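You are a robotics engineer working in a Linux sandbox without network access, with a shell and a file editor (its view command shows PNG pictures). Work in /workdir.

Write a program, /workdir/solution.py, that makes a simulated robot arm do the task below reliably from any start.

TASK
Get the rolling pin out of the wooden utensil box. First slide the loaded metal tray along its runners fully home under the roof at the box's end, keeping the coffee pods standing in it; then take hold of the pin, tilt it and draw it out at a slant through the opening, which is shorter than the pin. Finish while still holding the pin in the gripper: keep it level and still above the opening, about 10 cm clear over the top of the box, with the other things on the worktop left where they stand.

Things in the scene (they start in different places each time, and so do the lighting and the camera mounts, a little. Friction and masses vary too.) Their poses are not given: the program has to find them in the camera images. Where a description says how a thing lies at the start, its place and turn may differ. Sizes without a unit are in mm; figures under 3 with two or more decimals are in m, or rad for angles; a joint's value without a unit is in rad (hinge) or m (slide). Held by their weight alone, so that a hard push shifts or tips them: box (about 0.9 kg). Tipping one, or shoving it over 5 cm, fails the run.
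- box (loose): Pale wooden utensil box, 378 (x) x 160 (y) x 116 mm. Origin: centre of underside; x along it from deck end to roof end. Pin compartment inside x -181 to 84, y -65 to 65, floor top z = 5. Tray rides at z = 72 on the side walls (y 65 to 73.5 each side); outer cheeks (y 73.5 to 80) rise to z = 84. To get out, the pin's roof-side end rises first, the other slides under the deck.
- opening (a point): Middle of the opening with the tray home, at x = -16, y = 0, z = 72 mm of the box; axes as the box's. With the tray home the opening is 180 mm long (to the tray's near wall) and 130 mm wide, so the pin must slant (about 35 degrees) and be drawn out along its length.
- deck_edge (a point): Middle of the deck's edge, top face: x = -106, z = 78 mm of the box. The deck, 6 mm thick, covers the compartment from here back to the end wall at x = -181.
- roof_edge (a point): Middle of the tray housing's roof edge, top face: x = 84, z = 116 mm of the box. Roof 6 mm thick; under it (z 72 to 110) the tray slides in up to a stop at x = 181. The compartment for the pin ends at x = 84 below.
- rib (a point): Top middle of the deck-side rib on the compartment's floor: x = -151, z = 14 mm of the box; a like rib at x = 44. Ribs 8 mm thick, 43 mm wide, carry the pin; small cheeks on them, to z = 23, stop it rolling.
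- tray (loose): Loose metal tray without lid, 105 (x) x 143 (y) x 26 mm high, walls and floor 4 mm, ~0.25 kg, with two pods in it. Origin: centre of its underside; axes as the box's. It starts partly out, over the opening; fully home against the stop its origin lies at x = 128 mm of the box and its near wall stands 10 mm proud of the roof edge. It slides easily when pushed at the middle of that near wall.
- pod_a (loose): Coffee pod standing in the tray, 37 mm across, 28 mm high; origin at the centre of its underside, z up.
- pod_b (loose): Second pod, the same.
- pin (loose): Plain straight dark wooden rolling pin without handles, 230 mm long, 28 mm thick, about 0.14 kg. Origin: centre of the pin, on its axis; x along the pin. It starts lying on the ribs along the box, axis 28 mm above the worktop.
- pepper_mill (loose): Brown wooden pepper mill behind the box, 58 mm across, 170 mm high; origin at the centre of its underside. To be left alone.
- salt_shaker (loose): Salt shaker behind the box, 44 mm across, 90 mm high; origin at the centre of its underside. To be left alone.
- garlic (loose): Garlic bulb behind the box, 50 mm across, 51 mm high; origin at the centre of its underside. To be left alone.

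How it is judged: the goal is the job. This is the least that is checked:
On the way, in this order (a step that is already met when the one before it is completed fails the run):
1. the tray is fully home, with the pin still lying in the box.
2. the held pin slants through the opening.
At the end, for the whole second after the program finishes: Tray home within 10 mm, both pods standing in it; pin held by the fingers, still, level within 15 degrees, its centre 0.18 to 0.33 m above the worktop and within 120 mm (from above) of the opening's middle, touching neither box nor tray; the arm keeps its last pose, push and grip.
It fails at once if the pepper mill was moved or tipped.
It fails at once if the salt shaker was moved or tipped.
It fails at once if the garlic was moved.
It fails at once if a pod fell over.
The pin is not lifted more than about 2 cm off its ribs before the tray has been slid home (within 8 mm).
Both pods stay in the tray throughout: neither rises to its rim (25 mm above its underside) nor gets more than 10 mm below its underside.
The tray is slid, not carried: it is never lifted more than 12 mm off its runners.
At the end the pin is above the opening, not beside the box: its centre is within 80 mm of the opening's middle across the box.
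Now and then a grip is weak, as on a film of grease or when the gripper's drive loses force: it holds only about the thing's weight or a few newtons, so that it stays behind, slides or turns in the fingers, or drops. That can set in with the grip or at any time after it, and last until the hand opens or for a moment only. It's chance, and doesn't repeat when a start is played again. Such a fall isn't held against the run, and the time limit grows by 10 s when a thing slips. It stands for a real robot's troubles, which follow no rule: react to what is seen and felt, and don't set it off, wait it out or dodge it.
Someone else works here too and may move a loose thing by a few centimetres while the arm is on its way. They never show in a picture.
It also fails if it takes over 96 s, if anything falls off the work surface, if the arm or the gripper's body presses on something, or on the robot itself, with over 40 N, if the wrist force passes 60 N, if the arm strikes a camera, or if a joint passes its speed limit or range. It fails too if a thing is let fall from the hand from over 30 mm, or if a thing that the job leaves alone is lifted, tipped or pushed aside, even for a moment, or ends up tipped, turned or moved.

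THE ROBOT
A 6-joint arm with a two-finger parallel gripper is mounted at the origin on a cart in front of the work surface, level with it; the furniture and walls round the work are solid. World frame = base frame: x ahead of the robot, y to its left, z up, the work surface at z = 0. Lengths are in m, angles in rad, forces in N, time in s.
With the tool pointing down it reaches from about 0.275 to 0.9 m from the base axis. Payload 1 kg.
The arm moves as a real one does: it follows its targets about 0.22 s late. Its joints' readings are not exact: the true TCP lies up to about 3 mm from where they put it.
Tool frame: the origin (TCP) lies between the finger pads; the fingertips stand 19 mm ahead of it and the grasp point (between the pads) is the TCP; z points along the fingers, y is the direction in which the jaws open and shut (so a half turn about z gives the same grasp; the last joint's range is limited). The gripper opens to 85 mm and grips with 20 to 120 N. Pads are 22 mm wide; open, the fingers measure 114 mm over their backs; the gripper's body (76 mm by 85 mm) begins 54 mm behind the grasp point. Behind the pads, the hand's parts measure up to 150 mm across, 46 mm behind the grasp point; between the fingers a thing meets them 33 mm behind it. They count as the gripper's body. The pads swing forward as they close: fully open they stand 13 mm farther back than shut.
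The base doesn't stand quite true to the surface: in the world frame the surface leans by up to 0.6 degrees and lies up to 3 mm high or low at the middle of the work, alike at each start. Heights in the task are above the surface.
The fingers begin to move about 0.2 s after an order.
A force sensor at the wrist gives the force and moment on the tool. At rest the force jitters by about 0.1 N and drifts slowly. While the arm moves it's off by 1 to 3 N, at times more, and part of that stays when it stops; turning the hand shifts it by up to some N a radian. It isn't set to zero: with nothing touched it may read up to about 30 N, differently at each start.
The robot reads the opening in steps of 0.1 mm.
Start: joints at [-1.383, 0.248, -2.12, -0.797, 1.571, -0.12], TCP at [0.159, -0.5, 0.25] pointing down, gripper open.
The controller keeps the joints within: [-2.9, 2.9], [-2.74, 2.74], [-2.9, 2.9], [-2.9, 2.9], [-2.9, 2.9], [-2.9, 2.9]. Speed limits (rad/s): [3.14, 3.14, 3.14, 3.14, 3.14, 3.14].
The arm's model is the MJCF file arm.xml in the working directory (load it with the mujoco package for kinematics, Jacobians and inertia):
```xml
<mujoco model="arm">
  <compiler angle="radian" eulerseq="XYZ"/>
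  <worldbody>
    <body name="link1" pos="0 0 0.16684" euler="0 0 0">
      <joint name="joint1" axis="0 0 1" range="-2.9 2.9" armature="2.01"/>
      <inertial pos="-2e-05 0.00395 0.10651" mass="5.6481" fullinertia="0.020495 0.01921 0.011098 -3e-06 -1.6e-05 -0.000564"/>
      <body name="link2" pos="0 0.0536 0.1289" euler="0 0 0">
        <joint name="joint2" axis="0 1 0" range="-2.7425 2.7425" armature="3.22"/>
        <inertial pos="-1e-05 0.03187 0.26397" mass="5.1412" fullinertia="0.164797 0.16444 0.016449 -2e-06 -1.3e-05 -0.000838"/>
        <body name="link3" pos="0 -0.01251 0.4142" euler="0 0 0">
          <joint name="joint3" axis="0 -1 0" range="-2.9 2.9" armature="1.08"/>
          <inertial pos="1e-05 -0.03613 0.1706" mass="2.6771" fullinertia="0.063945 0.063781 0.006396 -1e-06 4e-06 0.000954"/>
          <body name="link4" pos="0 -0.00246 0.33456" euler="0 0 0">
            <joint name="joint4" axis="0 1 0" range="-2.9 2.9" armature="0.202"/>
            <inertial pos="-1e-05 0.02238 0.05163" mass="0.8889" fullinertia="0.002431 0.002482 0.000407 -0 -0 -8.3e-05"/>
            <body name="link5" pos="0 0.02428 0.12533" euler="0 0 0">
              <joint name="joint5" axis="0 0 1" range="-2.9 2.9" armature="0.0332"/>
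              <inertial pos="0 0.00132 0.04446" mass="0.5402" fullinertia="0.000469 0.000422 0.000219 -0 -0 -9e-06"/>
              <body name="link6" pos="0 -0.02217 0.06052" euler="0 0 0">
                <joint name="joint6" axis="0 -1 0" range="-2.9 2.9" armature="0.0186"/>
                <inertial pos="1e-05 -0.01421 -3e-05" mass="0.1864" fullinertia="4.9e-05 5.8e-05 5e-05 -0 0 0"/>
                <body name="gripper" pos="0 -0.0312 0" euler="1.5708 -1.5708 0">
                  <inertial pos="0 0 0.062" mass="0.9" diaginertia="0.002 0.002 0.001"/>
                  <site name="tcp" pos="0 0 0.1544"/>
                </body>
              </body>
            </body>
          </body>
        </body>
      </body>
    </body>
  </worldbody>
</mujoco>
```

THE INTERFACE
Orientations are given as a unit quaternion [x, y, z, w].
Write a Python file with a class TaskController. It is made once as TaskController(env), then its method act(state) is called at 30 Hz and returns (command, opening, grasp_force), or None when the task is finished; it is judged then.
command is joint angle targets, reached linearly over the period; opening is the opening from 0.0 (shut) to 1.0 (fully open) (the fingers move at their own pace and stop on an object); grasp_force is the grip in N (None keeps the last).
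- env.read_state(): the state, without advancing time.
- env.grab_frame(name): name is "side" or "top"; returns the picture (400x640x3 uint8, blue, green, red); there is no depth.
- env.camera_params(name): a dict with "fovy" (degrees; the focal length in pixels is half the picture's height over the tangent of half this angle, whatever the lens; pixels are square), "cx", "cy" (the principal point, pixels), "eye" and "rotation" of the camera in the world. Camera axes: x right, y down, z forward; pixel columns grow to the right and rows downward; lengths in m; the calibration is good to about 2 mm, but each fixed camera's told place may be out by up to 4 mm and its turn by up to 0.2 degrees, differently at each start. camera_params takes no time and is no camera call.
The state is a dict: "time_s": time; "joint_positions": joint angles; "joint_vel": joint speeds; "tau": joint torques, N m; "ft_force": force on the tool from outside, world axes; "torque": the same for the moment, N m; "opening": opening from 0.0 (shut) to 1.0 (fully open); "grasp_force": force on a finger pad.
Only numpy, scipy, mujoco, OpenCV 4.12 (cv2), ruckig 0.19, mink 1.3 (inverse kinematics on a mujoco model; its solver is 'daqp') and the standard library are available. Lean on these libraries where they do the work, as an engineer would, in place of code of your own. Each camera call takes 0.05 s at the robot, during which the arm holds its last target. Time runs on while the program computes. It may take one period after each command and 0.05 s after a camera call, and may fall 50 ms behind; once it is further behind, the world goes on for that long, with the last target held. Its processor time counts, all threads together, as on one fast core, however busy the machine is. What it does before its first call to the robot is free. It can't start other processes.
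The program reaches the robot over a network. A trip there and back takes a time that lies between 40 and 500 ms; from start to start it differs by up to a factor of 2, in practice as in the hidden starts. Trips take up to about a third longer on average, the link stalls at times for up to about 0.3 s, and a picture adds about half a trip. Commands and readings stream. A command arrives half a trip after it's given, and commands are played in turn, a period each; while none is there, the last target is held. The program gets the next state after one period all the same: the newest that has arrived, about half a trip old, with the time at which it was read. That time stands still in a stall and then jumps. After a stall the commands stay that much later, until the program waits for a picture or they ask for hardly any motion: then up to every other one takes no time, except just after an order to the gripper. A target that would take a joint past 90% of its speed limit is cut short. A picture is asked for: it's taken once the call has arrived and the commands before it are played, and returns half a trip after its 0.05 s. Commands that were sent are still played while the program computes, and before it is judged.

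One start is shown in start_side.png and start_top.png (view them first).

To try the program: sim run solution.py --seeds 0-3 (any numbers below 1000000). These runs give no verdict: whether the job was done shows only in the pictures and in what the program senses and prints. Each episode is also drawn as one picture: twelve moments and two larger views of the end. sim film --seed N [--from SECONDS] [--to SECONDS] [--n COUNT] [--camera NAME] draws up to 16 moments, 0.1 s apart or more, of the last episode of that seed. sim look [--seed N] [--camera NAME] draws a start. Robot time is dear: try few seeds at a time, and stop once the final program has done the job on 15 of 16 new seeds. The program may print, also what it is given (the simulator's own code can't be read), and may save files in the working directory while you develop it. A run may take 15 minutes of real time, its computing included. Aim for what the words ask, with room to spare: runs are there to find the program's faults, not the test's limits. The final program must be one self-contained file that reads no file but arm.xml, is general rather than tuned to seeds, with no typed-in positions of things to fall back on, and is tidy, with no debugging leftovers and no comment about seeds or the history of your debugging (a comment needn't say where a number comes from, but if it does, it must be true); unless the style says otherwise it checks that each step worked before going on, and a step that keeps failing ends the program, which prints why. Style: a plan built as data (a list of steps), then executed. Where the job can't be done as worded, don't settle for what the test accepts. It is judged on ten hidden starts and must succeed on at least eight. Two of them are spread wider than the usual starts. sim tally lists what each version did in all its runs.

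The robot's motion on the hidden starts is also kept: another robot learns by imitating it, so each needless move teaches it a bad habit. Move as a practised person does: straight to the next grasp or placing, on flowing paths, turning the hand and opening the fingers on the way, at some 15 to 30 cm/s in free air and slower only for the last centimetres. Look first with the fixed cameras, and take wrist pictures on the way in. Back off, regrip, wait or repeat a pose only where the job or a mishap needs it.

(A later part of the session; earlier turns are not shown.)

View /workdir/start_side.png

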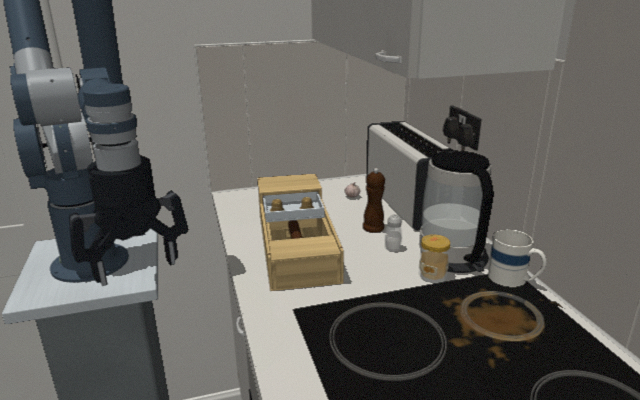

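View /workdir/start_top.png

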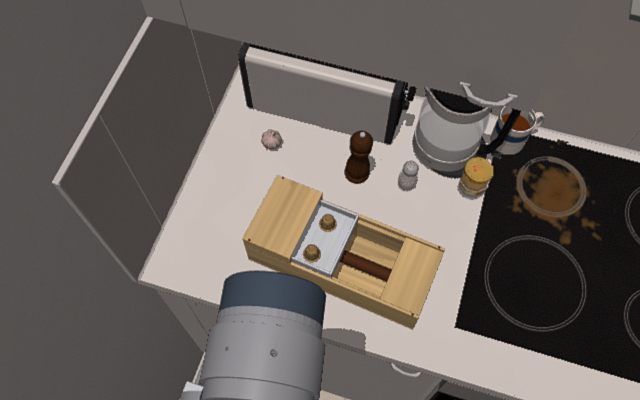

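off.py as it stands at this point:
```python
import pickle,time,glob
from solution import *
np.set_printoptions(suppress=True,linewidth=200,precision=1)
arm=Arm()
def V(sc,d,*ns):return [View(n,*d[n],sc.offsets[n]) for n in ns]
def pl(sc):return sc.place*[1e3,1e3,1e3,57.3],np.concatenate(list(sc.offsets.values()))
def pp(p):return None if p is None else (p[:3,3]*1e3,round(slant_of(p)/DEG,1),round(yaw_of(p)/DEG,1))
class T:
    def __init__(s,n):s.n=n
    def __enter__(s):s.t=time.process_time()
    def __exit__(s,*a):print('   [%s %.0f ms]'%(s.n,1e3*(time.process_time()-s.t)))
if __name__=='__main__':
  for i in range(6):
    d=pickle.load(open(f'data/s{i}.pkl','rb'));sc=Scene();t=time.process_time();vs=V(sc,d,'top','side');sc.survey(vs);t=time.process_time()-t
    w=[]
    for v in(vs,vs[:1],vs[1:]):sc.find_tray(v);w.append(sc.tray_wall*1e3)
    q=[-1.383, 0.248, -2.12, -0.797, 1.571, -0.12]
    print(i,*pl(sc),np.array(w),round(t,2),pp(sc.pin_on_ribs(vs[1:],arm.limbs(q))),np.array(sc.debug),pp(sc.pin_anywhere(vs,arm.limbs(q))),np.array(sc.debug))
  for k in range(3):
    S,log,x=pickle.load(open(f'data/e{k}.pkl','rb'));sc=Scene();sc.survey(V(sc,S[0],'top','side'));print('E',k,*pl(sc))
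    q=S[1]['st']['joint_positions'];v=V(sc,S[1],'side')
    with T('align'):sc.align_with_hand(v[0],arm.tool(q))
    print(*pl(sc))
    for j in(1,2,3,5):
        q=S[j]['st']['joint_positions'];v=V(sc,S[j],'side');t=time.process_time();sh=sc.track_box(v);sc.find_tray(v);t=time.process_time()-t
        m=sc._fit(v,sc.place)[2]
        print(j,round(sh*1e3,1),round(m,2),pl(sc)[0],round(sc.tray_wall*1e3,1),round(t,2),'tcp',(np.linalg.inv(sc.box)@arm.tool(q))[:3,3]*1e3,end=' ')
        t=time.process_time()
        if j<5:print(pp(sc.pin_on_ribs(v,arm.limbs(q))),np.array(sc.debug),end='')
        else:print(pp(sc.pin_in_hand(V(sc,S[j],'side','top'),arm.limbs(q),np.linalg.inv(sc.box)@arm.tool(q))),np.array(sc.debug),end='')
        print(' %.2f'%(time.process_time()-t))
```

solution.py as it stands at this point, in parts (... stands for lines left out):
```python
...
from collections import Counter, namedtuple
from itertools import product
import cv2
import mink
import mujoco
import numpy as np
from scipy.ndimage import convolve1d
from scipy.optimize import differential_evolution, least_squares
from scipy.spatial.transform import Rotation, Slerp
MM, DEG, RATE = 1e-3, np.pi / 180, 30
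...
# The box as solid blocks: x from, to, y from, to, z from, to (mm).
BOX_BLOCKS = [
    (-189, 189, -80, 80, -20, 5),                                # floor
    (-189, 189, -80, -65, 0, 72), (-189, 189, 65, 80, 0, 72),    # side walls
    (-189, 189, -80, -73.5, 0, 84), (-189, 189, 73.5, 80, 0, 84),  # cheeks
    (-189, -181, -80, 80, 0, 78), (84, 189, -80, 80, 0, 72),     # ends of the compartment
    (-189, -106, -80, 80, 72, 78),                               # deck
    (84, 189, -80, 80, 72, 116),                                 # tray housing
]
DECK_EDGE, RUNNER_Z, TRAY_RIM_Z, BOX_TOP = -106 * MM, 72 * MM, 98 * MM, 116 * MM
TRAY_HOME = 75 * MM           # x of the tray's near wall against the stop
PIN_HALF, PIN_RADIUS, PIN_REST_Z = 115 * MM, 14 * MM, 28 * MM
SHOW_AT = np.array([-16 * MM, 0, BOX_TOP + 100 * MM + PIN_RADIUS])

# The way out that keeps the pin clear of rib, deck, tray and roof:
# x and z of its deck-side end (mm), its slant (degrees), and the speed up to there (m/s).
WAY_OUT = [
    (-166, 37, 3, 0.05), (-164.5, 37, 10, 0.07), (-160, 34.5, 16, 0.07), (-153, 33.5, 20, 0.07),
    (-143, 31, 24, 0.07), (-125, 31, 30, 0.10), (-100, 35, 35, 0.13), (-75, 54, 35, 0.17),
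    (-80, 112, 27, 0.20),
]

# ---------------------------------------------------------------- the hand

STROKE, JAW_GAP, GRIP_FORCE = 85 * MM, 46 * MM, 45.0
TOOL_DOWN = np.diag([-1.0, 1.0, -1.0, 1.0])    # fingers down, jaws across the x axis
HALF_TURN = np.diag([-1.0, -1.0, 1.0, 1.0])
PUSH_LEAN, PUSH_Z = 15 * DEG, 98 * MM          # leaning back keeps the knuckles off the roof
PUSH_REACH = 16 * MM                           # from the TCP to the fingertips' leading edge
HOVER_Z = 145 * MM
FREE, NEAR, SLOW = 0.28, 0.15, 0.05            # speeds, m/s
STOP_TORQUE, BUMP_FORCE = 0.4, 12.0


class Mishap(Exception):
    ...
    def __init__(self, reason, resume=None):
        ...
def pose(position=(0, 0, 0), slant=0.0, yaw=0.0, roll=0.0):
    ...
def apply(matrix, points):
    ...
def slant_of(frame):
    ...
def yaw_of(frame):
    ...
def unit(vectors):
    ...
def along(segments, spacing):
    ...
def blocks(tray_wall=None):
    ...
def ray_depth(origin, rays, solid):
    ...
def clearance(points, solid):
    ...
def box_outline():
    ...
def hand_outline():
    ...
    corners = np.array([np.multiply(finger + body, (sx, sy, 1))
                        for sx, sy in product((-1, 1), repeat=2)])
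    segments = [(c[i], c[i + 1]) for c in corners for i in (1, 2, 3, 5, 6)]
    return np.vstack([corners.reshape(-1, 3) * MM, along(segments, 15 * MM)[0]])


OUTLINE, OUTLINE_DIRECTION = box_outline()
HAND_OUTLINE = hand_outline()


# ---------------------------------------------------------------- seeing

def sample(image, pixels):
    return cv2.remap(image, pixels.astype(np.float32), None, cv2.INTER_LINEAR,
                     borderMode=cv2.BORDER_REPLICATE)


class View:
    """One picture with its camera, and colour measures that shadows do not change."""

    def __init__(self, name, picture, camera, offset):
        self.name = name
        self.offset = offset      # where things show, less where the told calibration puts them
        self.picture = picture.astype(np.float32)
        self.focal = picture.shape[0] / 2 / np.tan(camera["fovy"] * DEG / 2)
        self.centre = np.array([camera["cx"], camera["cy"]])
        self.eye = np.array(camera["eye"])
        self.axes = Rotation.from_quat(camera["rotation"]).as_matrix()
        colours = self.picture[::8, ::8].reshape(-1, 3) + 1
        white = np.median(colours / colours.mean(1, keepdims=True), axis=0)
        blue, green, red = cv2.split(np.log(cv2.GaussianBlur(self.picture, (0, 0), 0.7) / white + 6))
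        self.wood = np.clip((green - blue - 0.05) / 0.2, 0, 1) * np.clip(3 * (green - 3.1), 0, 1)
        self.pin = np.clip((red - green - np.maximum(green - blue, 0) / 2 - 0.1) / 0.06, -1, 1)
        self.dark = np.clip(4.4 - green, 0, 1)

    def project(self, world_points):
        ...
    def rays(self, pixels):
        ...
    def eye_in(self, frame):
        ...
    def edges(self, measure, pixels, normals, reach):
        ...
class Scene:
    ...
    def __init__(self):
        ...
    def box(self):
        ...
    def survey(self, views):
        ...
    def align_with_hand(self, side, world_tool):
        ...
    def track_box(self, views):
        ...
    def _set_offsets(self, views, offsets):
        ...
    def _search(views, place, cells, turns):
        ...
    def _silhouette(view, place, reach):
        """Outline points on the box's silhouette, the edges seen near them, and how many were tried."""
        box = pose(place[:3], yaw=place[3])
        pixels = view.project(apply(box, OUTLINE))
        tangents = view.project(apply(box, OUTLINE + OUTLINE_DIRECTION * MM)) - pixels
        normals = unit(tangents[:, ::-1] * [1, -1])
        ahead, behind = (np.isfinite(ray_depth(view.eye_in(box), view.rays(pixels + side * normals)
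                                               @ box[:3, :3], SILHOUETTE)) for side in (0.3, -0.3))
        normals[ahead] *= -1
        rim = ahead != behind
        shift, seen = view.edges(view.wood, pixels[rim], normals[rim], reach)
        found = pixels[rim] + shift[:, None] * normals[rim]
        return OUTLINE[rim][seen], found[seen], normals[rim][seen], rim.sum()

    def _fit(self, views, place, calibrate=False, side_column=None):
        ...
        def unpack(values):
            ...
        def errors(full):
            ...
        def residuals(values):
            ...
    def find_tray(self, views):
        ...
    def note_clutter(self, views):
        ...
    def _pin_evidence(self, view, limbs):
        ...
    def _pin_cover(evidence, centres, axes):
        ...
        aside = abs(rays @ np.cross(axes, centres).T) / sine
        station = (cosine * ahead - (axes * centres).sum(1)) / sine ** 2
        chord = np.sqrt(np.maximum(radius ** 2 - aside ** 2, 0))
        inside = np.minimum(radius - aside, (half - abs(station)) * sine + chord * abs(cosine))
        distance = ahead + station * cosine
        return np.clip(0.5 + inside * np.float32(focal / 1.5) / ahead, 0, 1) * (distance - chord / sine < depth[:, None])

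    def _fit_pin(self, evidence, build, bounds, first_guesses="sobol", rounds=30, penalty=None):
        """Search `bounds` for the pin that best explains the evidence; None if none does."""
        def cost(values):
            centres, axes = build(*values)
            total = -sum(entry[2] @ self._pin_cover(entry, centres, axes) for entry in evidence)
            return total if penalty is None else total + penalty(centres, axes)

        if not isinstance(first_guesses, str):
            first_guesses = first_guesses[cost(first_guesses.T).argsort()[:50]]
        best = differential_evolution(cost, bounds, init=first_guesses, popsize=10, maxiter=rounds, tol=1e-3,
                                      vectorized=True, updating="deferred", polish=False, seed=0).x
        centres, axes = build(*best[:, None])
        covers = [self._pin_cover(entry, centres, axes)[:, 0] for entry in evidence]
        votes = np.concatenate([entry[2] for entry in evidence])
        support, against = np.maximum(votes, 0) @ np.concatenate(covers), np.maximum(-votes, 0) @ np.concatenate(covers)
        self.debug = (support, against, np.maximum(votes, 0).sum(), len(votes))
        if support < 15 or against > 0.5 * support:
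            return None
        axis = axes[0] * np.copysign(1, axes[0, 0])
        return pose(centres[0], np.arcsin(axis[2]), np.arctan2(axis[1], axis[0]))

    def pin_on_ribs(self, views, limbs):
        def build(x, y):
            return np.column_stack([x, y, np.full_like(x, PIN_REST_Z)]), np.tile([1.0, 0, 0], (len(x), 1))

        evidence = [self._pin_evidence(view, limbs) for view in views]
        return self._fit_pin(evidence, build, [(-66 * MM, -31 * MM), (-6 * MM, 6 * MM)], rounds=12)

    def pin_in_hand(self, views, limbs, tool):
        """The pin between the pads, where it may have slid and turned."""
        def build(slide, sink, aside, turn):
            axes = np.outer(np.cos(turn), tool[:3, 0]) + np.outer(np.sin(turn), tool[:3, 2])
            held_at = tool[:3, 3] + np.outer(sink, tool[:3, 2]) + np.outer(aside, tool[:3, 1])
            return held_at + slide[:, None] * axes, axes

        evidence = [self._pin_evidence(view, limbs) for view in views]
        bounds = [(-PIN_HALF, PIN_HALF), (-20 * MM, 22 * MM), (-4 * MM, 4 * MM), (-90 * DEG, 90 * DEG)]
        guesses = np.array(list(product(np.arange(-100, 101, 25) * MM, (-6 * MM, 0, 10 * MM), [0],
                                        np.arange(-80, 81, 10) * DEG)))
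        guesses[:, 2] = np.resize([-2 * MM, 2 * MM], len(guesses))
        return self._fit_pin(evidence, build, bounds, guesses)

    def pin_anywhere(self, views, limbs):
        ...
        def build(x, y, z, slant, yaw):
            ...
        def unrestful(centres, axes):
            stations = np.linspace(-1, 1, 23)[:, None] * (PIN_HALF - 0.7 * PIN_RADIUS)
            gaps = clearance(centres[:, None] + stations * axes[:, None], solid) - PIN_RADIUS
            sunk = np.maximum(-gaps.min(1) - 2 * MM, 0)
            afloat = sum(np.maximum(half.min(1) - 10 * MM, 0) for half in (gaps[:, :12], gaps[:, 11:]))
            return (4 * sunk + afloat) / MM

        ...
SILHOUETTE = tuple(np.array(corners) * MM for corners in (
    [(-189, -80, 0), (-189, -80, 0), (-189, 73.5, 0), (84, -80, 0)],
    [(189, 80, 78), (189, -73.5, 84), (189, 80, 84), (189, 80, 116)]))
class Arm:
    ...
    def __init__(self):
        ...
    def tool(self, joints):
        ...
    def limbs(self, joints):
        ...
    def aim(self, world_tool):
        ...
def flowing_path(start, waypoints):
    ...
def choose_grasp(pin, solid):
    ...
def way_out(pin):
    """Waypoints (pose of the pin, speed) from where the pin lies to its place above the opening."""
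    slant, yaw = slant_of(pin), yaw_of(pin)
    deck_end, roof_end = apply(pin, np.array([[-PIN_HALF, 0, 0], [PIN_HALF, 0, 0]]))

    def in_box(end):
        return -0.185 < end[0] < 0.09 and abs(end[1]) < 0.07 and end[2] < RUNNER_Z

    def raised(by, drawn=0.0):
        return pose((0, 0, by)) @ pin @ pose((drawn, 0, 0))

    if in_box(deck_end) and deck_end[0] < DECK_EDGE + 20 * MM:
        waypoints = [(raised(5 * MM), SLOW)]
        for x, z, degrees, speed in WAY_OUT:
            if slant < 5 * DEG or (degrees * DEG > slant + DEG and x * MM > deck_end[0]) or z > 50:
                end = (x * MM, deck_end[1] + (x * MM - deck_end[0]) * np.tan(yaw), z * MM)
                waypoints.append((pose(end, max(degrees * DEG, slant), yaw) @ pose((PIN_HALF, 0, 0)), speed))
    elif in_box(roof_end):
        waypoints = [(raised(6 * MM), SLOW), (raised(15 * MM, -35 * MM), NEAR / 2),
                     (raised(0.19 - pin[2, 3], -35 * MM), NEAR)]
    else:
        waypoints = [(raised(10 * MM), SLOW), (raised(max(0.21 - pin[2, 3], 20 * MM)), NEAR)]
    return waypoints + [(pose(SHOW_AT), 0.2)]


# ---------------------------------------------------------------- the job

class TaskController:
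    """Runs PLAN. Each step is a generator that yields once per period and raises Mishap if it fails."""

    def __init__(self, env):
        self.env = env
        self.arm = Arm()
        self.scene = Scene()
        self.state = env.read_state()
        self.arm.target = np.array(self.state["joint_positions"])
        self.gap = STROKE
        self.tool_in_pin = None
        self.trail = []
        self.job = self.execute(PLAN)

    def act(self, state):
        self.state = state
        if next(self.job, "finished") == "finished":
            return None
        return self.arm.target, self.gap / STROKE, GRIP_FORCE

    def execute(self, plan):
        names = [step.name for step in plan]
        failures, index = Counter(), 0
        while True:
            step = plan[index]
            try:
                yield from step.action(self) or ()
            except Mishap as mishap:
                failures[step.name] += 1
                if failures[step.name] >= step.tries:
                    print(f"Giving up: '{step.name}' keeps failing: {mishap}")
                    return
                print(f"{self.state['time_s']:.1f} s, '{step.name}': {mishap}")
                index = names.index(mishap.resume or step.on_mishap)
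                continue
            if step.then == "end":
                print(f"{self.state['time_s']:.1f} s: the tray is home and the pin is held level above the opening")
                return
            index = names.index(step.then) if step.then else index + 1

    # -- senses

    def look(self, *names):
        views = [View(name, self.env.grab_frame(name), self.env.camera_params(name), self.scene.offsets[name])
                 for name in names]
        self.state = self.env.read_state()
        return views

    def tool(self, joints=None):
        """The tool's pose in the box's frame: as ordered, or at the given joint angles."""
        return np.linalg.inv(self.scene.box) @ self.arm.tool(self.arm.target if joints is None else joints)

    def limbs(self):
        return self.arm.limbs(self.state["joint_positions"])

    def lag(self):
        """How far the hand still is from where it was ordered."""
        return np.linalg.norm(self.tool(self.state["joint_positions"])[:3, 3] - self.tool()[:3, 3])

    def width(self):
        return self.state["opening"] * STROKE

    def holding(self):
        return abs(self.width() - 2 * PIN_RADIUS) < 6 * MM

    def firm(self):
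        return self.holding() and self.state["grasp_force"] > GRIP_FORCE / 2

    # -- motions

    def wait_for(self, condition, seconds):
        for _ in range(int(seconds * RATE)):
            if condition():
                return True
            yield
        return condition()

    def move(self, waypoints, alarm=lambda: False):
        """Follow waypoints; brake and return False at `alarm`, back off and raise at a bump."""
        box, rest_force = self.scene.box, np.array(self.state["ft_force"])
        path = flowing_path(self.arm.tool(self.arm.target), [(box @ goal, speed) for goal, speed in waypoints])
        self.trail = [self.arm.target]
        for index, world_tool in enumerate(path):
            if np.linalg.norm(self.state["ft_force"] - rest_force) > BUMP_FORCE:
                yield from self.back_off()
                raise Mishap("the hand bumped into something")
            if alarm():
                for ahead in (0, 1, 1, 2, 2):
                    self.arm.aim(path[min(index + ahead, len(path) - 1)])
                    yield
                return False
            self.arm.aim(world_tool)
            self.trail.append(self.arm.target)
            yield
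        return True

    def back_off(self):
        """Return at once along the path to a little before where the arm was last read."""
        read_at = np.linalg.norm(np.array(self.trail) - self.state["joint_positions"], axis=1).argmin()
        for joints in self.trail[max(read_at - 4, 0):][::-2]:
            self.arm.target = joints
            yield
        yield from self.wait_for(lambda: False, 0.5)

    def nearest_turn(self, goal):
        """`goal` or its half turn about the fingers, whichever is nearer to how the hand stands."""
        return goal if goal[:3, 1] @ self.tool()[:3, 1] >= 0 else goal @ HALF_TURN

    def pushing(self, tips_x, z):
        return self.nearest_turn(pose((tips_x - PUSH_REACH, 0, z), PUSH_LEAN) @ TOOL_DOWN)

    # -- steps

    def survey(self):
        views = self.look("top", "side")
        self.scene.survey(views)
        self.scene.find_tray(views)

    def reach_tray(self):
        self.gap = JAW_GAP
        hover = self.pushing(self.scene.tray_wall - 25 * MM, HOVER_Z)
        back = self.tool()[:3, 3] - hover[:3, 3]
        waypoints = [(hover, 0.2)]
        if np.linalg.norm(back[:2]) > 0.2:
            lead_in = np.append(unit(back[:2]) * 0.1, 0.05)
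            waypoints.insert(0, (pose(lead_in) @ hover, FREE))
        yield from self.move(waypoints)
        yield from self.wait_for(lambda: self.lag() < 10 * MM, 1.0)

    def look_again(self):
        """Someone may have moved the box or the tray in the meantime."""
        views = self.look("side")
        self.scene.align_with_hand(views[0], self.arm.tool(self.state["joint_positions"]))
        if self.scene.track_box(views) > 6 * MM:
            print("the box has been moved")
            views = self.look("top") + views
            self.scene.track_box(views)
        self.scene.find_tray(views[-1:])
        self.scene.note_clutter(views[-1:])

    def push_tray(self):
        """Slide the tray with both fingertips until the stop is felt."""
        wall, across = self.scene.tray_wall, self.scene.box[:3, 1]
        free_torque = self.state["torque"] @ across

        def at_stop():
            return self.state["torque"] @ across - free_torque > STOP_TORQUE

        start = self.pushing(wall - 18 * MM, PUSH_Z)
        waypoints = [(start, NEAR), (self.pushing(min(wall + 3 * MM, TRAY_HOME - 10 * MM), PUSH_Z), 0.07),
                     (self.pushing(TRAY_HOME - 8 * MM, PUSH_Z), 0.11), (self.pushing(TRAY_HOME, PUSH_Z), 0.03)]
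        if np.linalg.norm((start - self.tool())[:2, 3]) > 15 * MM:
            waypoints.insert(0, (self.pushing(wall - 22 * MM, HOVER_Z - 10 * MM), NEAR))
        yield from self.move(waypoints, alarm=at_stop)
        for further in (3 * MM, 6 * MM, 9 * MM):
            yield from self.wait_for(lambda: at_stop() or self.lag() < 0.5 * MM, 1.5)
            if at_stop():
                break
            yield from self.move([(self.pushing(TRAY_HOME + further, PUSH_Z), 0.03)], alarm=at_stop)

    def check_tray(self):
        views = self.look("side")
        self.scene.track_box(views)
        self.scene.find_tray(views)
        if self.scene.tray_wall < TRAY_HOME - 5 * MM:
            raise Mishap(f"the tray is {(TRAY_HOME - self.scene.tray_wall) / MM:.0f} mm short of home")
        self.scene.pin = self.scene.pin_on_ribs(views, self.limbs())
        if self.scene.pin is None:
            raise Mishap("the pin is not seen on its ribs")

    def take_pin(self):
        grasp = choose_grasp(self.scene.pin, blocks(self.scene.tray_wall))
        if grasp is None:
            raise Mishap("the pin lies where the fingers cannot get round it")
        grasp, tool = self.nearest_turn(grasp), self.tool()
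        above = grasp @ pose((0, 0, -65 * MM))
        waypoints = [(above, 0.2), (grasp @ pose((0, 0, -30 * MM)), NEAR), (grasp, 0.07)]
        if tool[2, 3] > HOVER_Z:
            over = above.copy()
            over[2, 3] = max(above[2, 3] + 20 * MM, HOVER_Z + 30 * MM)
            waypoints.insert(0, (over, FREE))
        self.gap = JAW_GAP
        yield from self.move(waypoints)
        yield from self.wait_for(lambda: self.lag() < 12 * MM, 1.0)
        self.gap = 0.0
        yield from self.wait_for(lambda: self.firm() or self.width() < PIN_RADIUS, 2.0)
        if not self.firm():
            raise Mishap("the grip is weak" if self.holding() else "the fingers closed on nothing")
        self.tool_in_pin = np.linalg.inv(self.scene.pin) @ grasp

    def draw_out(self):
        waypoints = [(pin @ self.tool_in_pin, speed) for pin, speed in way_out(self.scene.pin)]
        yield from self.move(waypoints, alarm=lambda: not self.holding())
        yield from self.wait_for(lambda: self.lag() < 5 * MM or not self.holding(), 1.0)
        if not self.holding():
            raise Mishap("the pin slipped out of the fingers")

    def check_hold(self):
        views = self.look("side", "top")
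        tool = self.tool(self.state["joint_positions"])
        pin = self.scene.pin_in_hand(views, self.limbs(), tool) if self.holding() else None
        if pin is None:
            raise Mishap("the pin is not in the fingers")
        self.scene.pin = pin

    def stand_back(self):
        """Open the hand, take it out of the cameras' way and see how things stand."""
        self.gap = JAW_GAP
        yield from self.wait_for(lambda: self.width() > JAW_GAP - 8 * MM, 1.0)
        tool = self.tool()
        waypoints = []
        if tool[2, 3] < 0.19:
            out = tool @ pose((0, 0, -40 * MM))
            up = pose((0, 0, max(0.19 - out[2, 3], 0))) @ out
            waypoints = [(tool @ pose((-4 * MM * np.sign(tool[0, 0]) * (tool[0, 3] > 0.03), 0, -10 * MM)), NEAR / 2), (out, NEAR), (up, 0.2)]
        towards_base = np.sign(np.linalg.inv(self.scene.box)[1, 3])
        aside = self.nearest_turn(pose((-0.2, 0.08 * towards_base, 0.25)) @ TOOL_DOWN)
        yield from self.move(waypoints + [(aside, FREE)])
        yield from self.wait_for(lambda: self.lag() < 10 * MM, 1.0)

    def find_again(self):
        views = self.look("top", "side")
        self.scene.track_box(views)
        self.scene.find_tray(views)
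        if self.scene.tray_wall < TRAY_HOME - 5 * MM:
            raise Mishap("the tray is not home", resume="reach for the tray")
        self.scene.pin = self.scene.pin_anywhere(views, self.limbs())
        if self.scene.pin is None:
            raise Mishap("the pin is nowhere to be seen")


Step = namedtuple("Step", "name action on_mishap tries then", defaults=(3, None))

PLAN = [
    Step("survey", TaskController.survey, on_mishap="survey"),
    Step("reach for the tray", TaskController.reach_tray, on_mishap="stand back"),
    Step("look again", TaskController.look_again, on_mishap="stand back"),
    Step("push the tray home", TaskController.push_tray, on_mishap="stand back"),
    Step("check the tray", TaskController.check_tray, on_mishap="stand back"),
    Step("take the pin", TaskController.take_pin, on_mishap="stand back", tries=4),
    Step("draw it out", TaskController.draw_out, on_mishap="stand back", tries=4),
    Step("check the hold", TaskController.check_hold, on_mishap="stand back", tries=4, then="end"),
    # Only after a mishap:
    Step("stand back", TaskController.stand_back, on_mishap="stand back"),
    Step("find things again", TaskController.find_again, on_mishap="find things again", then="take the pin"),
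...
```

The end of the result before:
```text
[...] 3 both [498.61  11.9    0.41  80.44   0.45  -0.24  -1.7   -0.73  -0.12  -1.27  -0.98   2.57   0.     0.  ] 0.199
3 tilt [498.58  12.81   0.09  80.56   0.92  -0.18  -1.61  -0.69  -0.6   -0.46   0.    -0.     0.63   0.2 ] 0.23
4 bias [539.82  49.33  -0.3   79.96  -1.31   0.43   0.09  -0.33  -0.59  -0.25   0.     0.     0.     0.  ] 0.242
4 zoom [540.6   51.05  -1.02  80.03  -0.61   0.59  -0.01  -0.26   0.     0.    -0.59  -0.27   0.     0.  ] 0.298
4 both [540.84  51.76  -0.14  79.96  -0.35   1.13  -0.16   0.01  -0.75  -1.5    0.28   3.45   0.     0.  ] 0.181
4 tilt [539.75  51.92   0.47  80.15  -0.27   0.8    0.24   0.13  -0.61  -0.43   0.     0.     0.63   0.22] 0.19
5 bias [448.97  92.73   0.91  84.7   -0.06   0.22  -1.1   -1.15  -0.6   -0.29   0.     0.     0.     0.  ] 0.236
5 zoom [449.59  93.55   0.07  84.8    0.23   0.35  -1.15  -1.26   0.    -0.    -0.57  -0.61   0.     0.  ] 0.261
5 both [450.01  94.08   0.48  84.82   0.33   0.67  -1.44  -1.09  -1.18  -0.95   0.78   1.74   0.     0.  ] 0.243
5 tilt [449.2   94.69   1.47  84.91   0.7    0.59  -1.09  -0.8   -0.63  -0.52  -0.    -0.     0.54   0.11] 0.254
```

```bash
cd /workdir; export OMP_NUM_THREADS=1 OPENBLAS_NUM_THREADS=1; python3 - <<'E'
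s=open('solution.py').read()
s=s.replace("found = pixels[rim] + shift[:, None] * normals[rim]","found = pixels[rim] + (shift[:, None] + GLOW) * normals[rim]")
s=s.replace("# ---------------------------------------------------------------- seeing\n","# ---------------------------------------------------------------- seeing\n\nGLOW = 0.45    # pixels by which a thing's outline shows too small in the pictures\n\n")
s=s.replace("self.dark = np.clip(4.4 - green, 0, 1)","self.dark = -1.5 * green")
a=s.index("    def pin_on_ribs");b=s.index("    def pin_in_hand")
s=s[:a]+'''    def pin_on_ribs(self, view):
        """The pin on its ribs, from the outline of its roof-side end; None if it is not there."""
        box, centre = self.box, np.array([-50 * MM, 0, PIN_REST_Z])
        angles = np.arange(0, 360, 10) * DEG
        rim = np.vstack([np.column_stack([np.full(36, PIN_HALF - back), radius * np.cos(angles), radius * np.sin(angles)])
                         for back, radius in ((4 * MM, PIN_RADIUS), (MM, PIN_RADIUS - 1.5 * MM))])
        for reach in (4, 2):
            end = view.project(apply(box, centre + [(PIN_HALF, 0, 0), (PIN_HALF + MM, 0, 0), (PIN_HALF, MM, 0)]))
            slopes = (end[1:] - end[0]).T / MM
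            bearings = np.arctan2(slopes[1, 0], slopes[0, 0]) + np.linspace(-90, 90, 19) * DEG
            normals = np.column_stack([np.cos(bearings), np.sin(bearings)])
            pixels = view.project(apply(box, centre + rim))
            shift, seen = view.edges(view.dark, pixels[(normals @ pixels.T).argmax(1)], normals, reach)
            if seen.sum() < 12:
                return None
            centre[:2] += least_squares(lambda move: (normals @ slopes @ move - shift - GLOW)[seen], np.zeros(2),
                                        loss="soft_l1", f_scale=0.3, x_scale=MM).x
        shank = view.project(apply(box, centre + np.linspace((0.07, 0, 0.01), (0.1, 0, 0.01), 8)))
        on_ribs = -70 * MM < centre[0] < -27 * MM and abs(centre[1]) < 8 * MM
        return pose(centre) if on_ribs and sample(view.pin, shank[None]).mean() > -0.5 else None

'''+s[b:]
s=s.replace("self.scene.pin_on_ribs(views, self.limbs())","self.scene.pin_on_ribs(views[0])")
open('solution.py','w').write(s)
s=open('off.py').read()
s=s.replace("pp(sc.pin_on_ribs(vs[1:],arm.limbs(q))),np.array(sc.debug)","pp(sc.pin_on_ribs(vs[1]))").replace("pp(sc.pin_on_ribs(v,arm.limbs(q))),np.array(sc.debug)","pp(sc.pin_on_ribs(v[0]))").replace("round(slant_of(p)/DEG,1),round(yaw_of(p)/DEG,1)","np.array([slant_of(p),yaw_of(p)])/DEG")
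open('off.py','w').write(s)
E
python3 off.py
```

```text
0 [518.8  72.6   0.8  78.6] [-0.7 -1.2 -1.2 -0. ] [23.1 23.1 24. ] 0.28 (array([-45.8,  -0.5,  28. ]), array([0., 0.])) (array([-63. ,  -2.1,  23.6]), array([3.5, 1.2])) [ 364.7   15.7  368.4 1323. ]
1 [518.7  52.    1.5  91.7] [ 0.4 -0.6  1.3  1. ] [-11.2 -10.2 -12.2] 0.21 (array([-51.8,   0.7,  28. ]), array([0., 0.])) (array([-52.5,   2.3,  33.9]), array([-3.1, -1. ])) [ 297.5    8.   302.2 1112. ]
2 [500.6 -42.2  -0.   99.9] [-2.7  0.3  1.3  0.6] [-1.3 -1.5 -0.6] 0.21 (array([-52.8,  -0.8,  28. ]), array([0., 0.])) (array([-59.2,  -2.4,  23.2]), array([3.2, 1.2])) [ 345.4   41.3  346.6 1203. ]
3 [498.7   8.3  -0.4  80.4] [-0.7 -0.6 -1.9 -1.4] [12.6 11.5 13.7] 0.27 (array([-51.6,  -0.2,  28. ]), array([0., 0.])) (array([-60.1,  -0.8,  26.2]), array([0.9, 0.1])) [ 348.8   22.4  351.7 1275. ]
4 [540.2  47.5  -1.1  79.9] [-2.2  0.2 -0.2 -0.8] [13.4 13.3 14. ] 0.22 (array([-38.3,  -0.5,  28. ]), array([0., 0.])) (array([-59.1,  -4.4,  17.4]), array([ 0.1, -0.2])) [ 319.    30.1  320.5 1190. ]
5 [449.8  91.9  -0.1  84.8] [-0.6  0.2 -1.5 -1.6] [-15.7 -16.4 -14.9] 0.31 (array([-49.8,  -0.4,  28. ]), array([0., 0.])) (array([-33.4,  -3.3,  18. ]), array([ 0.3, -0. ])) [ 265.6   19.1  267.4 1042. ]
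E 0 [518.8  72.6   0.8  78.6] [-0.7 -1.2 -1.2 -0. ]
   [align 48 ms]
[515.2  74.1   0.5  78.7] [ 0.4 -2.6  0.2 -0.1]
1 1.0 0.85 [514.7  73.7   0.5  79. ] 24.1 0.03 tcp [-52.   -7.1 142.6] (array([-46. ,  -0.6,  28. ]), array([0., 0.])) 0.02
2 6.1 0.88 [515.9  79.5   0.5  79.1] 76.8 0.03 tcp [63.1 -8.1 95.6] (array([-48.2,  -0.8,  28. ]), array([0., 0.])) 0.01
3 0.5 0.84 [515.8  79.8   0.5  79.1] 77.9 0.03 tcp [-51.2  -7.1 122.5] (array([-44.1,  -1.4,  28. ]), array([0., 0.])) 0.01
5 3.2 0.97 [518.7  79.4   0.5  79.3] 77.1 0.03 tcp [-14.4  -4.4 230.5] (array([ -7.5,  -3.9, 230.2]), array([-0.8, -0.7])) [ 555.    35.3  564.1 1992. ] 0.24
E 1 [500.6 -42.2  -0.   99.9] [-2.7  0.3  1.3  0.6]
   [align 43 ms]
[499.3 -41.8  -0.   99.9] [-2.3 -0.3  1.9  0.6]
1 0.8 0.85 [499.3 -42.2  -0.  100.1] 0.1 0.03 tcp [-54.7  -5.2 143. ] (array([-51.9,  -1.1,  28. ]), array([0., 0.])) 0.01
2 3.8 0.85 [498.4 -38.6  -0.  100.1] 78.0 0.02 tcp [62.5 -6.  96.2] (array([-51.2,  -1.4,  28. ]), array([0., 0.])) 0.01
3 0.3 0.83 [498.5 -38.3  -0.  100.1] 79.7 0.02 tcp [-51.7  -5.4 123. ] (array([-51.4,  -1.4,  28. ]), array([0., 0.])) 0.01
5 1.9 0.98 [500.  -38.3  -0.  100.3] 78.4 0.03 tcp [-14.5  -3.9 230.9] (array([-14.2,  -2.1, 233.1]), array([-0.7, -0.4])) [ 572.4   41.5  579.9 2065. ] 0.42
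E 2 [498.7   8.3  -0.4  80.4] [-0.7 -0.6 -1.9 -1.4]
   [align 58 ms]
[494.6   8.7   0.5  80.5] [ 0.3 -2.  -0.2 -1.3]
1 1.1 0.86 [494.1   8.2   0.5  80.8] 14.3 0.03 tcp [-51.9  -7.8 141.5] (array([-50.7,  -0.5,  28. ]), array([0., 0.])) 0.01
2 8.5 0.86 [495.8  16.4   0.5  80.8] 77.9 0.03 tcp [60.7 -8.4 94.4] (array([-47.1,  -0.5,  28. ]), array([0., 0.])) 0.01
3 0.4 0.89 [495.6  16.5   0.5  80.9] 77.8 0.03 tcp [-53.3  -7.6 121.5] (array([-46.9,  -1. ,  28. ]), array([0., 0.])) 0.01
5 6.5 0.97 [500.6  15.9   0.5  81.8] 77.9 0.04 tcp [-16.6  -2.7 229.5] (array([-12.6,  -2.8, 231.2]), array([-1.2, -1.4])) [ 568.5   37.   576.4 2011. ] 0.47
```

```bash
cd /workdir; export OMP_NUM_THREADS=1 OPENBLAS_NUM_THREADS=1; python3 - <<'E'
s=open('solution.py').read()
a=s.index("    def pin_on_ribs");b=s.index("    def pin_in_hand")
s=s[:a]+'''    def _pin_edges(self, view, pin, reach):
        """Points on the pin's visible silhouette (in its own frame) and the edges seen near them."""
        world_pin = self.box @ pin
        ends = view.project(apply(world_pin, PIN_ENDS))
        bearing = np.arctan2(*(ends[1] - ends[0])[::-1])
        bearings = bearing + np.arange(-90, 270, 10) * DEG
        normals = np.column_stack([np.cos(bearings), np.sin(bearings)])
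        points = PIN_RIMS[(normals @ view.project(apply(world_pin, PIN_RIMS)).T).argmax(1)]
        stations = np.linspace(-0.9, 0.9, 20)[:, None] * PIN_ENDS[1]
        points = np.vstack([points, points[0] * (0, 1, 1) + stations, points[18] * (0, 1, 1) + stations])
        normals = np.vstack([normals, np.repeat(normals[[0, 18]], len(stations), axis=0)])
        eye = view.eye_in(self.box)
        sight = apply(pin, points) - eye
        visible = ray_depth(eye, unit(sight), blocks(self.tray_wall)) > np.linalg.norm(sight, axis=1) - 8 * MM
        pixels = view.project(apply(world_pin, points))
        shift, seen = view.edges(view.dark, pixels, normals, reach)
        found = pixels + (shift[:, None] + GLOW) * normals
        seen &= visible & (sample(view.pin, (found - 3 * normals)[None])[0] > -0.3)
        return points[seen], found[seen], normals[seen]

    def _refine_pin(self, views, pin, freedom):
        """Move the pin onto the edges seen; `freedom` is how far x, y, z, slant and yaw may be out."""
        start = np.array([*pin[:3, 3], slant_of(pin), yaw_of(pin)])

        def placed(change):
            values = start + change * freedom
            return pose(values[:3], *values[3:])

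        def residuals(change):
            world_pin = box @ placed(change)
            error = np.concatenate([((view.project(apply(world_pin, points)) - found) * normals).sum(1)
                                    for view, (points, found, normals) in zip(views, seen)])
            return np.append(error / (1 + (error / 0.7) ** 2) ** 0.35, change)

        box, change = self.box, np.zeros(5)
        for reach in (4, 2):
            seen = [self._pin_edges(view, placed(change), reach) for view in views]
            change = least_squares(residuals, change, ftol=1e-3, max_nfev=12).x
        return placed(change), sum(len(entry[0]) for entry in seen)

    def pin_on_ribs(self, views):
        """The pin on its ribs, where only its place along and across the box is open; None if it is not there."""
        middle = pose((-48 * MM, 0, PIN_REST_Z))
        pin, edges = self._refine_pin(views, middle, np.array([20 * MM, 5 * MM, 0, 0, 0.3 * DEG]))
        self.debug = edges
        return pin if edges >= 14 and np.all(abs(pin - middle)[:2, 3] < (22 * MM, 8 * MM)) else None

'''+s[b:]
s=s.replace("pin_on_ribs(views[0])","pin_on_ribs(views)")
s=s.replace("HAND_OUTLINE = hand_outline()\n",'''HAND_OUTLINE = hand_outline()
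PIN_ENDS = np.array([(-PIN_HALF, 0, 0), (PIN_HALF, 0, 0)])
PIN_RIMS = np.array([(end * (PIN_HALF - back), radius * np.cos(angle), radius * np.sin(angle))
                     for end in (-1, 1) for angle in np.arange(0, 360, 10) * DEG
                     for back, radius in ((4 * MM, PIN_RADIUS), (MM, PIN_RADIUS - 1.5 * MM))])
''')
s=s.replace("np.array([[-PIN_HALF, 0, 0], [PIN_HALF, 0, 0]])","PIN_ENDS")
s=s.replace("def _fit_pin(self, evidence, build, bounds, first_guesses=\"sobol\", rounds=30, penalty=None):","def _search_pin(self, views, evidence, build, bounds, guesses, rounds, penalty=None):")
s=s.replace('''        if not isinstance(first_guesses, str):
            first_guesses = first_guesses[cost(first_guesses.T).argsort()[:50]]
''','''        guesses = guesses[cost(guesses.T).argsort()[:40]]
''').replace("init=first_guesses, popsize=10,","init=guesses,")
s=s.replace("        return pose(centres[0], np.arcsin(axis[2]), np.arctan2(axis[1], axis[0]))","""        pin = pose(centres[0], np.arcsin(axis[2]), np.arctan2(axis[1], axis[0]))
        return self._refine_pin(views, pin, np.array([8 * MM, 5 * MM, 5 * MM, 3 * DEG, 3 * DEG]))[0]""")
s=s.replace("self._fit_pin(evidence, build, bounds, guesses)","self._search_pin(views, evidence, build, bounds, guesses, 12)").replace("self._fit_pin(evidence,","self._search_pin(views, evidence,")
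s=s.replace("    (84, 189, -80, 80, 72, 116), ","    (-155, -147, -21.5, 21.5, 0, 14), (40, 48, -21.5, 21.5, 0, 14),  # ribs\n    (84, 189, -80, 80, 72, 116), ")
s=s.replace("TRAY_HOME = 75 * MM ","TRAY_HOME = 76 * MM ").replace("PUSH_REACH = 16 * MM","PUSH_REACH = 14 * MM")
s=s.replace("np.linspace(-1, 1, 23)[:, None]","np.linspace(-1, 1, 23)[:, None]").replace("half.min(1) - 10 * MM","half.min(1) - 5 * MM")
open('solution.py','w').write(s)
s=open('off.py').read()
s=s.replace("pin_on_ribs(vs[1]))","pin_on_ribs(vs[1:])),sc.debug").replace("pin_on_ribs(v[0]))","pin_on_ribs(v)),sc.debug")
open('off.py','w').write(s)
E
python3 off.py
cat > wrap.txt <<'E'

import pickle, os
_Base = TaskController
class TaskController(_Base):
    def __init__(s, env):
        s.shots=[]; s.log=[]; s.name='r%05d'%(int.from_bytes(os.urandom(2),'big')); s.step=None; s.draws=0
        np.set_printoptions(suppress=True,precision=1,linewidth=200)
        super().__init__(env)
    def execute(s, plan):
        def wrapped(step):
            def action(c):
                s.step=step.name; s.tick=0
                if step.name=='draw it out': s.draws+=1
                try:
                    yield from step.action(c) or ()
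                finally:
                    sc=s.scene
                    if sc.place is not None and step.name in SHOW:
                        p=sc.pin
                        print('%.1f'%s.state['time_s'],step.name,'| box',sc.place*[1e3,1e3,1e3,57.3],'tray %.1f'%(1e3*(sc.tray_wall or 0)),'pin',None if p is None else np.r_[p[:3,3]*1e3,slant_of(p)/DEG,yaw_of(p)/DEG],'tcp',s.tool(s.state['joint_positions'])[:3,3]*1e3,np.concatenate(list(sc.offsets.values())) if step.name=='look again' else '')
            return step._replace(action=action)
        print(s.name)
        yield from super().execute([wrapped(p) for p in plan])
        s.save()
    def save(s):
        pickle.dump((s.shots,s.log),open('data/%s.pkl'%s.name,'wb'))
    def look(s,*names):
        v=super().look(*names)
        d={x.name:(x.picture.astype('u1'),s.env.camera_params(x.name)) for x in v}; d['st']=s.state; d['step']=s.step; s.shots.append(d)
        return v
    def act(s,st):
        r=super().act(st); s.tick+=1
        if r is not None:
            if DROP is not None and s.draws==1 and s.step=='draw it out':
                if s.tool()[2,3]>DROP(s): s.dropping=getattr(s,'dropping',0)+1
                if 0<getattr(s,'dropping',0)<=DROP_TICKS: r=(r[0],DROP_GAP/85,r[2])
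            s.log.append((st,r,s.step,None if s.scene.place is None else s.scene.place.copy()))
        return r
SHOW=('survey','look again','check the tray','check the hold','find things again','take the pin')
DROP=None
E
cat solution.py wrap.txt > dev.py; sim run dev.py --seeds 3-8
```

```text
0 [518.8  72.6   0.8  78.6] [-0.7 -1.2 -1.2 -0. ] [23.1 23.1 24. ] 0.3 (array([-45.8,  -0.4,  28. ]), array([-0., -0.])) 27 (array([-60.5,   0.7,  30.2]), array([ 2. , -0.2])) [ 364.7   16.2  368.4 1323. ]
1 [518.7  52.    1.5  91.7] [ 0.4 -0.6  1.3  1. ] [-11.2 -10.2 -12.2] 0.28 (array([-47. ,  -0.1,  28. ]), array([-0., -0.])) 18 (array([-47.3,   0.1,  30.9]), array([-1.4, -0. ])) [ 297.     7.5  302.2 1112. ]
2 [500.6 -42.2  -0.   99.9] [-2.7  0.3  1.3  0.6] [-1.3 -1.5 -0.6] 0.27 (array([-52.2,  -1.1,  28. ]), array([0., 0.])) 27 (array([-55.7,  -0.2,  28.6]), array([0.6, 0.3])) [ 345.1   41.7  346.6 1203. ]
3 [498.7   8.3  -0.4  80.4] [-0.7 -0.6 -1.9 -1.4] [12.6 11.5 13.7] 0.27 (array([-51.6,  -0.2,  28. ]), array([0., 0.])) 28 (array([-59.4,  -0.1,  29.5]), array([1. , 0.2])) [ 349.3   23.   351.7 1275. ]
4 [540.2  47.5  -1.1  79.9] [-2.2  0.2 -0.2 -0.8] [13.4 13.3 14. ] 0.3 (array([-38.6,  -0.5,  28. ]), array([-0., -0.])) 18 (array([-58.2,   2.4,  34.4]), array([ 0.9, -0.7])) [ 319.6   35.8  320.5 1190. ]
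5 [449.8  91.9  -0.1  84.8] [-0.6  0.2 -1.5 -1.6] [-15.7 -16.4 -14.9] 0.34 (array([-44.3,  -1. ,  28. ]), array([0., 0.])) 17 (array([-47.7,  -0.6,  28.5]), array([ 0.7, -0.1])) [ 265.8   20.8  267.4 1042. ]
E 0 [518.8  72.6   0.8  78.6] [-0.7 -1.2 -1.2 -0. ]
   [align 54 ms]
[515.2  74.1   0.5  78.7] [ 0.4 -2.6  0.2 -0.1]
1 1.0 0.85 [514.7  73.7   0.5  79. ] 24.1 0.02 tcp [-52.   -7.1 142.6] (array([-46. ,  -0.6,  28. ]), array([0., 0.])) 28 0.03
2 6.1 0.88 [515.9  79.5   0.5  79.1] 76.8 0.04 tcp [63.1 -8.1 95.6] (array([-48.7,  -0.7,  28. ]), array([-0., -0.])) 26 0.02
3 0.5 0.84 [515.8  79.8   0.5  79.1] 77.9 0.03 tcp [-51.2  -7.1 122.5] (array([-44.3,  -1.4,  28. ]), array([-0., -0.])) 28 0.02
5 3.2 0.97 [518.7  79.4   0.5  79.3] 77.1 0.03 tcp [-14.4  -4.4 230.5] (array([ -7.2,  -4.2, 229.7]), array([-0.4, -0.7])) [ 553.4   36.1  564.1 1992. ] 0.22
E 1 [500.6 -42.2  -0.   99.9] [-2.7  0.3  1.3  0.6]
   [align 36 ms]
[499.3 -41.8  -0.   99.9] [-2.3 -0.3  1.9  0.6]
1 0.8 0.85 [499.3 -42.2  -0.  100.1] 0.1 0.03 tcp [-54.7  -5.2 143. ] (array([-51.6,  -1.1,  28. ]), array([-0., -0.])) 26 0.02
2 3.8 0.85 [498.4 -38.6  -0.  100.1] 78.0 0.03 tcp [62.5 -6.  96.2] (array([-51.3,  -1.2,  28. ]), array([-0., -0.])) 30 0.02
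3 0.3 0.83 [498.5 -38.3  -0.  100.1] 79.7 0.02 tcp [-51.7  -5.4 123. ] (array([-51.4,  -1.2,  28. ]), array([-0., -0.])) 30 0.02
5 1.9 0.98 [500.  -38.3  -0.  100.3] 78.4 0.03 tcp [-14.5  -3.9 230.9] (array([-13.5,  -3.6, 231.2]), array([ 0.3, -0.4])) [ 572.9   43.1  579.9 2065. ] 0.29
E 2 [498.7   8.3  -0.4  80.4] [-0.7 -0.6 -1.9 -1.4]
   [align 37 ms]
[494.6   8.7   0.5  80.5] [ 0.3 -2.  -0.2 -1.3]
1 1.1 0.86 [494.1   8.2   0.5  80.8] 14.3 0.02 tcp [-51.9  -7.8 141.5] (array([-50.7,  -0.5,  28. ]), array([0., 0.])) 28 0.01
2 8.5 0.86 [495.8  16.4   0.5  80.8] 77.9 0.02 tcp [60.7 -8.4 94.4] (array([-47.4,  -0.4,  28. ]), array([-0., -0.])) 29 0.01
3 0.4 0.89 [495.6  16.5   0.5  80.9] 77.8 0.02 tcp [-53.3  -7.6 121.5] (array([-47.1,  -1. ,  28. ]), array([-0., -0.])) 30 0.01
5 6.5 0.97 [500.6  15.9   0.5  81.8] 77.9 0.02 tcp [-16.6  -2.7 229.5] (array([-11.9,  -3.7, 229.6]), array([-0.7, -1.2])) [ 568.2   38.2  576.4 2011. ] 0.39
seed 3: ran (17.82 s, 0.12 s of it while the program computed)
  peaks (forces smoothed over 0.04 s; joint_speed as a share of its limit): {'wrist_N': 4.91, 'joint_speed': 0.34}
  printed:
    r57581
    1.0 survey | box [518.7  52.    1.5  91.7] tray -11.2 pin None tcp [-537.1  376.6  244.9] 
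    4.9 look again | box [519.   51.7   1.4  91.6] tray -11.6 pin None tcp [-50.1   0.3 145.2] [ 0.3 -0.4  1.1  1. ]
    9.2 check the tray | box [519.1  51.8   1.4  91.6] tray 77.1 pin [-47.3  -0.1  28.    0.    0. ] tcp [64.5 -0.2 98.2] 
    11.8 take the pin | box [519.1  51.8   1.4  91.6] tray 77.1 pin [-47.3  -0.1  28.    0.    0. ] tcp [-47.3  -0.4  30.3] 
    16.3 check the hold | box [519.1  51.8   1.4  91.6] tray 77.1 pin [-10.   -1.6 226.9  -1.3  -0.6] tcp [-16.   0. 232.] 
    16.3 s: the tray is home and the pin is held level above the opening
seed 4: ran (16.68 s, 0.12 s of it while the program computed)
  peaks (forces smoothed over 0.04 s; joint_speed as a share of its limit): {'wrist_N': 5.55, 'joint_speed': 0.34}
  printed:
    r51933
    0.6 survey | box [540.2  47.5  -1.1  79.9] tray 13.4 pin None tcp [-601.9  281.2  247.5] 
    4.3 look again | box [540.   46.1  -1.   80.4] tray 15.9 pin None tcp [-24.6   0.4 145.2] [-2.4  0.5 -0.5 -0.8]
    9.1 check the tray | box [540.7  46.8  -1.   80.3] tray 81.1 pin [-40.   -1.3  28.    0.    0. ] tcp [69.2  0.3 98. ] 
    11.3 take the pin | box [540.7  46.8  -1.   80.3] tray 81.1 pin [-40.   -1.3  28.    0.    0. ] tcp [-39.9  -1.5  30.5] 
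    15.2 check the hold | box [540.7  46.8  -1.   80.3] tray 81.1 pin [-13.1   0.  228.8  -0.3  -0.4] tcp [-16.    0.1 231.9] 
    15.2 s: the tray is home and the pin is held level above the opening
seed 5: ran (15.82 s, 0.16 s of it while the program computed)
  peaks (forces smoothed over 0.04 s; joint_speed as a share of its limit): {'wrist_N': 5.94, 'joint_speed': 0.34}
  printed:
    r64950
    0.7 survey | box [449.8  91.9  -0.1  84.8] tray -15.7 pin None tcp [-612.   237.   246.5] 
    4.3 look again | box [447.7  91.9  -0.3  85.2] tray -14.0 pin None tcp [-54.9  -1.6 145.5] [-0.1 -0.6 -0.7 -1.7]
    7.9 check the tray | box [448.4  92.1  -0.3  85.1] tray 77.3 pin [-43.4  -0.9  28.   -0.   -0. ] tcp [64.2  0.5 97.9] 
    10.3 take the pin | box [448.4  92.1  -0.3  85.1] tray 77.3 pin [-43.4  -0.9  28.   -0.   -0. ] tcp [-43.3  -1.1  30.4] 
    14.3 check the hold | box [448.4  92.1  -0.3  85.1] tray 77.3 pin [-13.8   0.8 230.3  -0.1  -0.3] tcp [-16.    0.1 231.9] 
    14.3 s: the tray is home and the pin is held level above the opening
seed 6: ran (16.47 s, 0.13 s of it while the program computed)
  peaks (forces smoothed over 0.04 s; joint_speed as a share of its limit): {'wrist_N': 7.98, 'joint_speed': 0.34}
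  printed:
    r36032
    1.0 survey | box [525.1 105.3  -0.7  86.9] tray 33.0 pin None tcp [-620.5  333.7  247. ] 
    5.2 look again | box [522.3 105.5  -0.5  87. ] tray 35.7 pin None tcp [ -6.2  -2.7 144.9] [ 0.4 -0.5  1.2 -0.8]
    7.8 check the tray | box [522.7 106.5  -0.5  86.9] tray 78.2 pin [-42.2  -1.   28.    0.    0. ] tcp [59.2 -0.1 98. ] 
    10.3 take the pin | box [522.7 106.5  -0.5  86.9] tray 78.2 pin [-42.2  -1.   28.    0.    0. ] tcp [-42.2  -1.1  30.3] 
    14.9 check the hold | box [522.7 106.5  -0.5  86.9] tray 78.2 pin [-19.    0.  232.1   0.4   0.1] tcp [-16.   0. 232.] 
    14.9 s: the tray is home and the pin is held level above the opening
seed 7: ran (15.11 s, 0.16 s of it while the program computed)
  peaks (forces smoothed over 0.04 s; joint_speed as a share of its limit): {'wrist_N': 3.96, 'joint_speed': 0.34}
  printed:
    r55416
    0.6 survey | box [446.1  24.1   1.7  83.6] tray -1.9 pin None tcp [-549.1  227.9  244.7] 
    3.9 look again | box [445.5  23.7   1.5  83.8] tray -0.8 pin None tcp [-40.9  -0.2 145.5] [-0.9 -1.8 -0.8 -0.1]
    7.3 check the tray | box [445.9  24.2   1.5  83.8] tray 77.5 pin [-50.   -1.1  28.   -0.   -0. ] tcp [64.1  0.2 98. ] 
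    9.6 take the pin | box [445.9  24.2   1.5  83.8] tray 77.5 pin [-50.   -1.1  28.   -0.   -0. ] tcp [-49.9  -1.3  30.5] 
    13.6 check the hold | box [445.9  24.2   1.5  83.8] tray 77.5 pin [-13.    0.6 229.5  -0.2   0. ] tcp [-16.    0.1 231.9] 
    13.6 s: the tray is home and the pin is held level above the opening
seed 8: ran (17.62 s, 0.05 s of it while the program computed)
  peaks (forces smoothed over 0.04 s; joint_speed as a share of its limit): {'wrist_N': 4.74, 'joint_speed': 0.32}
  printed:
    r08781
    0.9 survey | box [484.   10.3   0.5  96.3] tray 28.7 pin None tcp [-467.6  379.4  245.8] 
    4.9 look again | box [482.7  10.    0.4  96.4] tray 29.3 pin None tcp [-10.4  -1.3 145.2] [-1.  -0.6  1.3  0.7]
    9.3 check the tray | box [482.4  11.6   0.4  96.5] tray 79.0 pin [-42.4  -0.3  28.    0.    0. ] tcp [66.3 -0.2 98. ] 
    11.9 take the pin | box [482.4  11.6   0.4  96.5] tray 79.0 pin [-42.4  -0.3  28.    0.    0. ] tcp [-42.4  -0.6  30.4] 
    16.2 check the hold | box [482.4  11.6   0.4  96.5] tray 79.0 pin [-14.7  -0.5 229.5  -0.4  -0.4] tcp [-16.   0. 232.] 
    16.2 s: the tray is home and the pin is held level above the opening
seed 3 drawn, picture: /workdir/pics/film_15_3.png
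seed 4 drawn, picture: /workdir/pics/film_15_4.png
seed 5 drawn, picture: /workdir/pics/film_15_5.png
seed 6 drawn, picture: /workdir/pics/film_15_6.png
seed 7 drawn, picture: /workdir/pics/film_15_7.png
seed 8 drawn, picture: /workdir/pics/film_15_8.png
6 run
```

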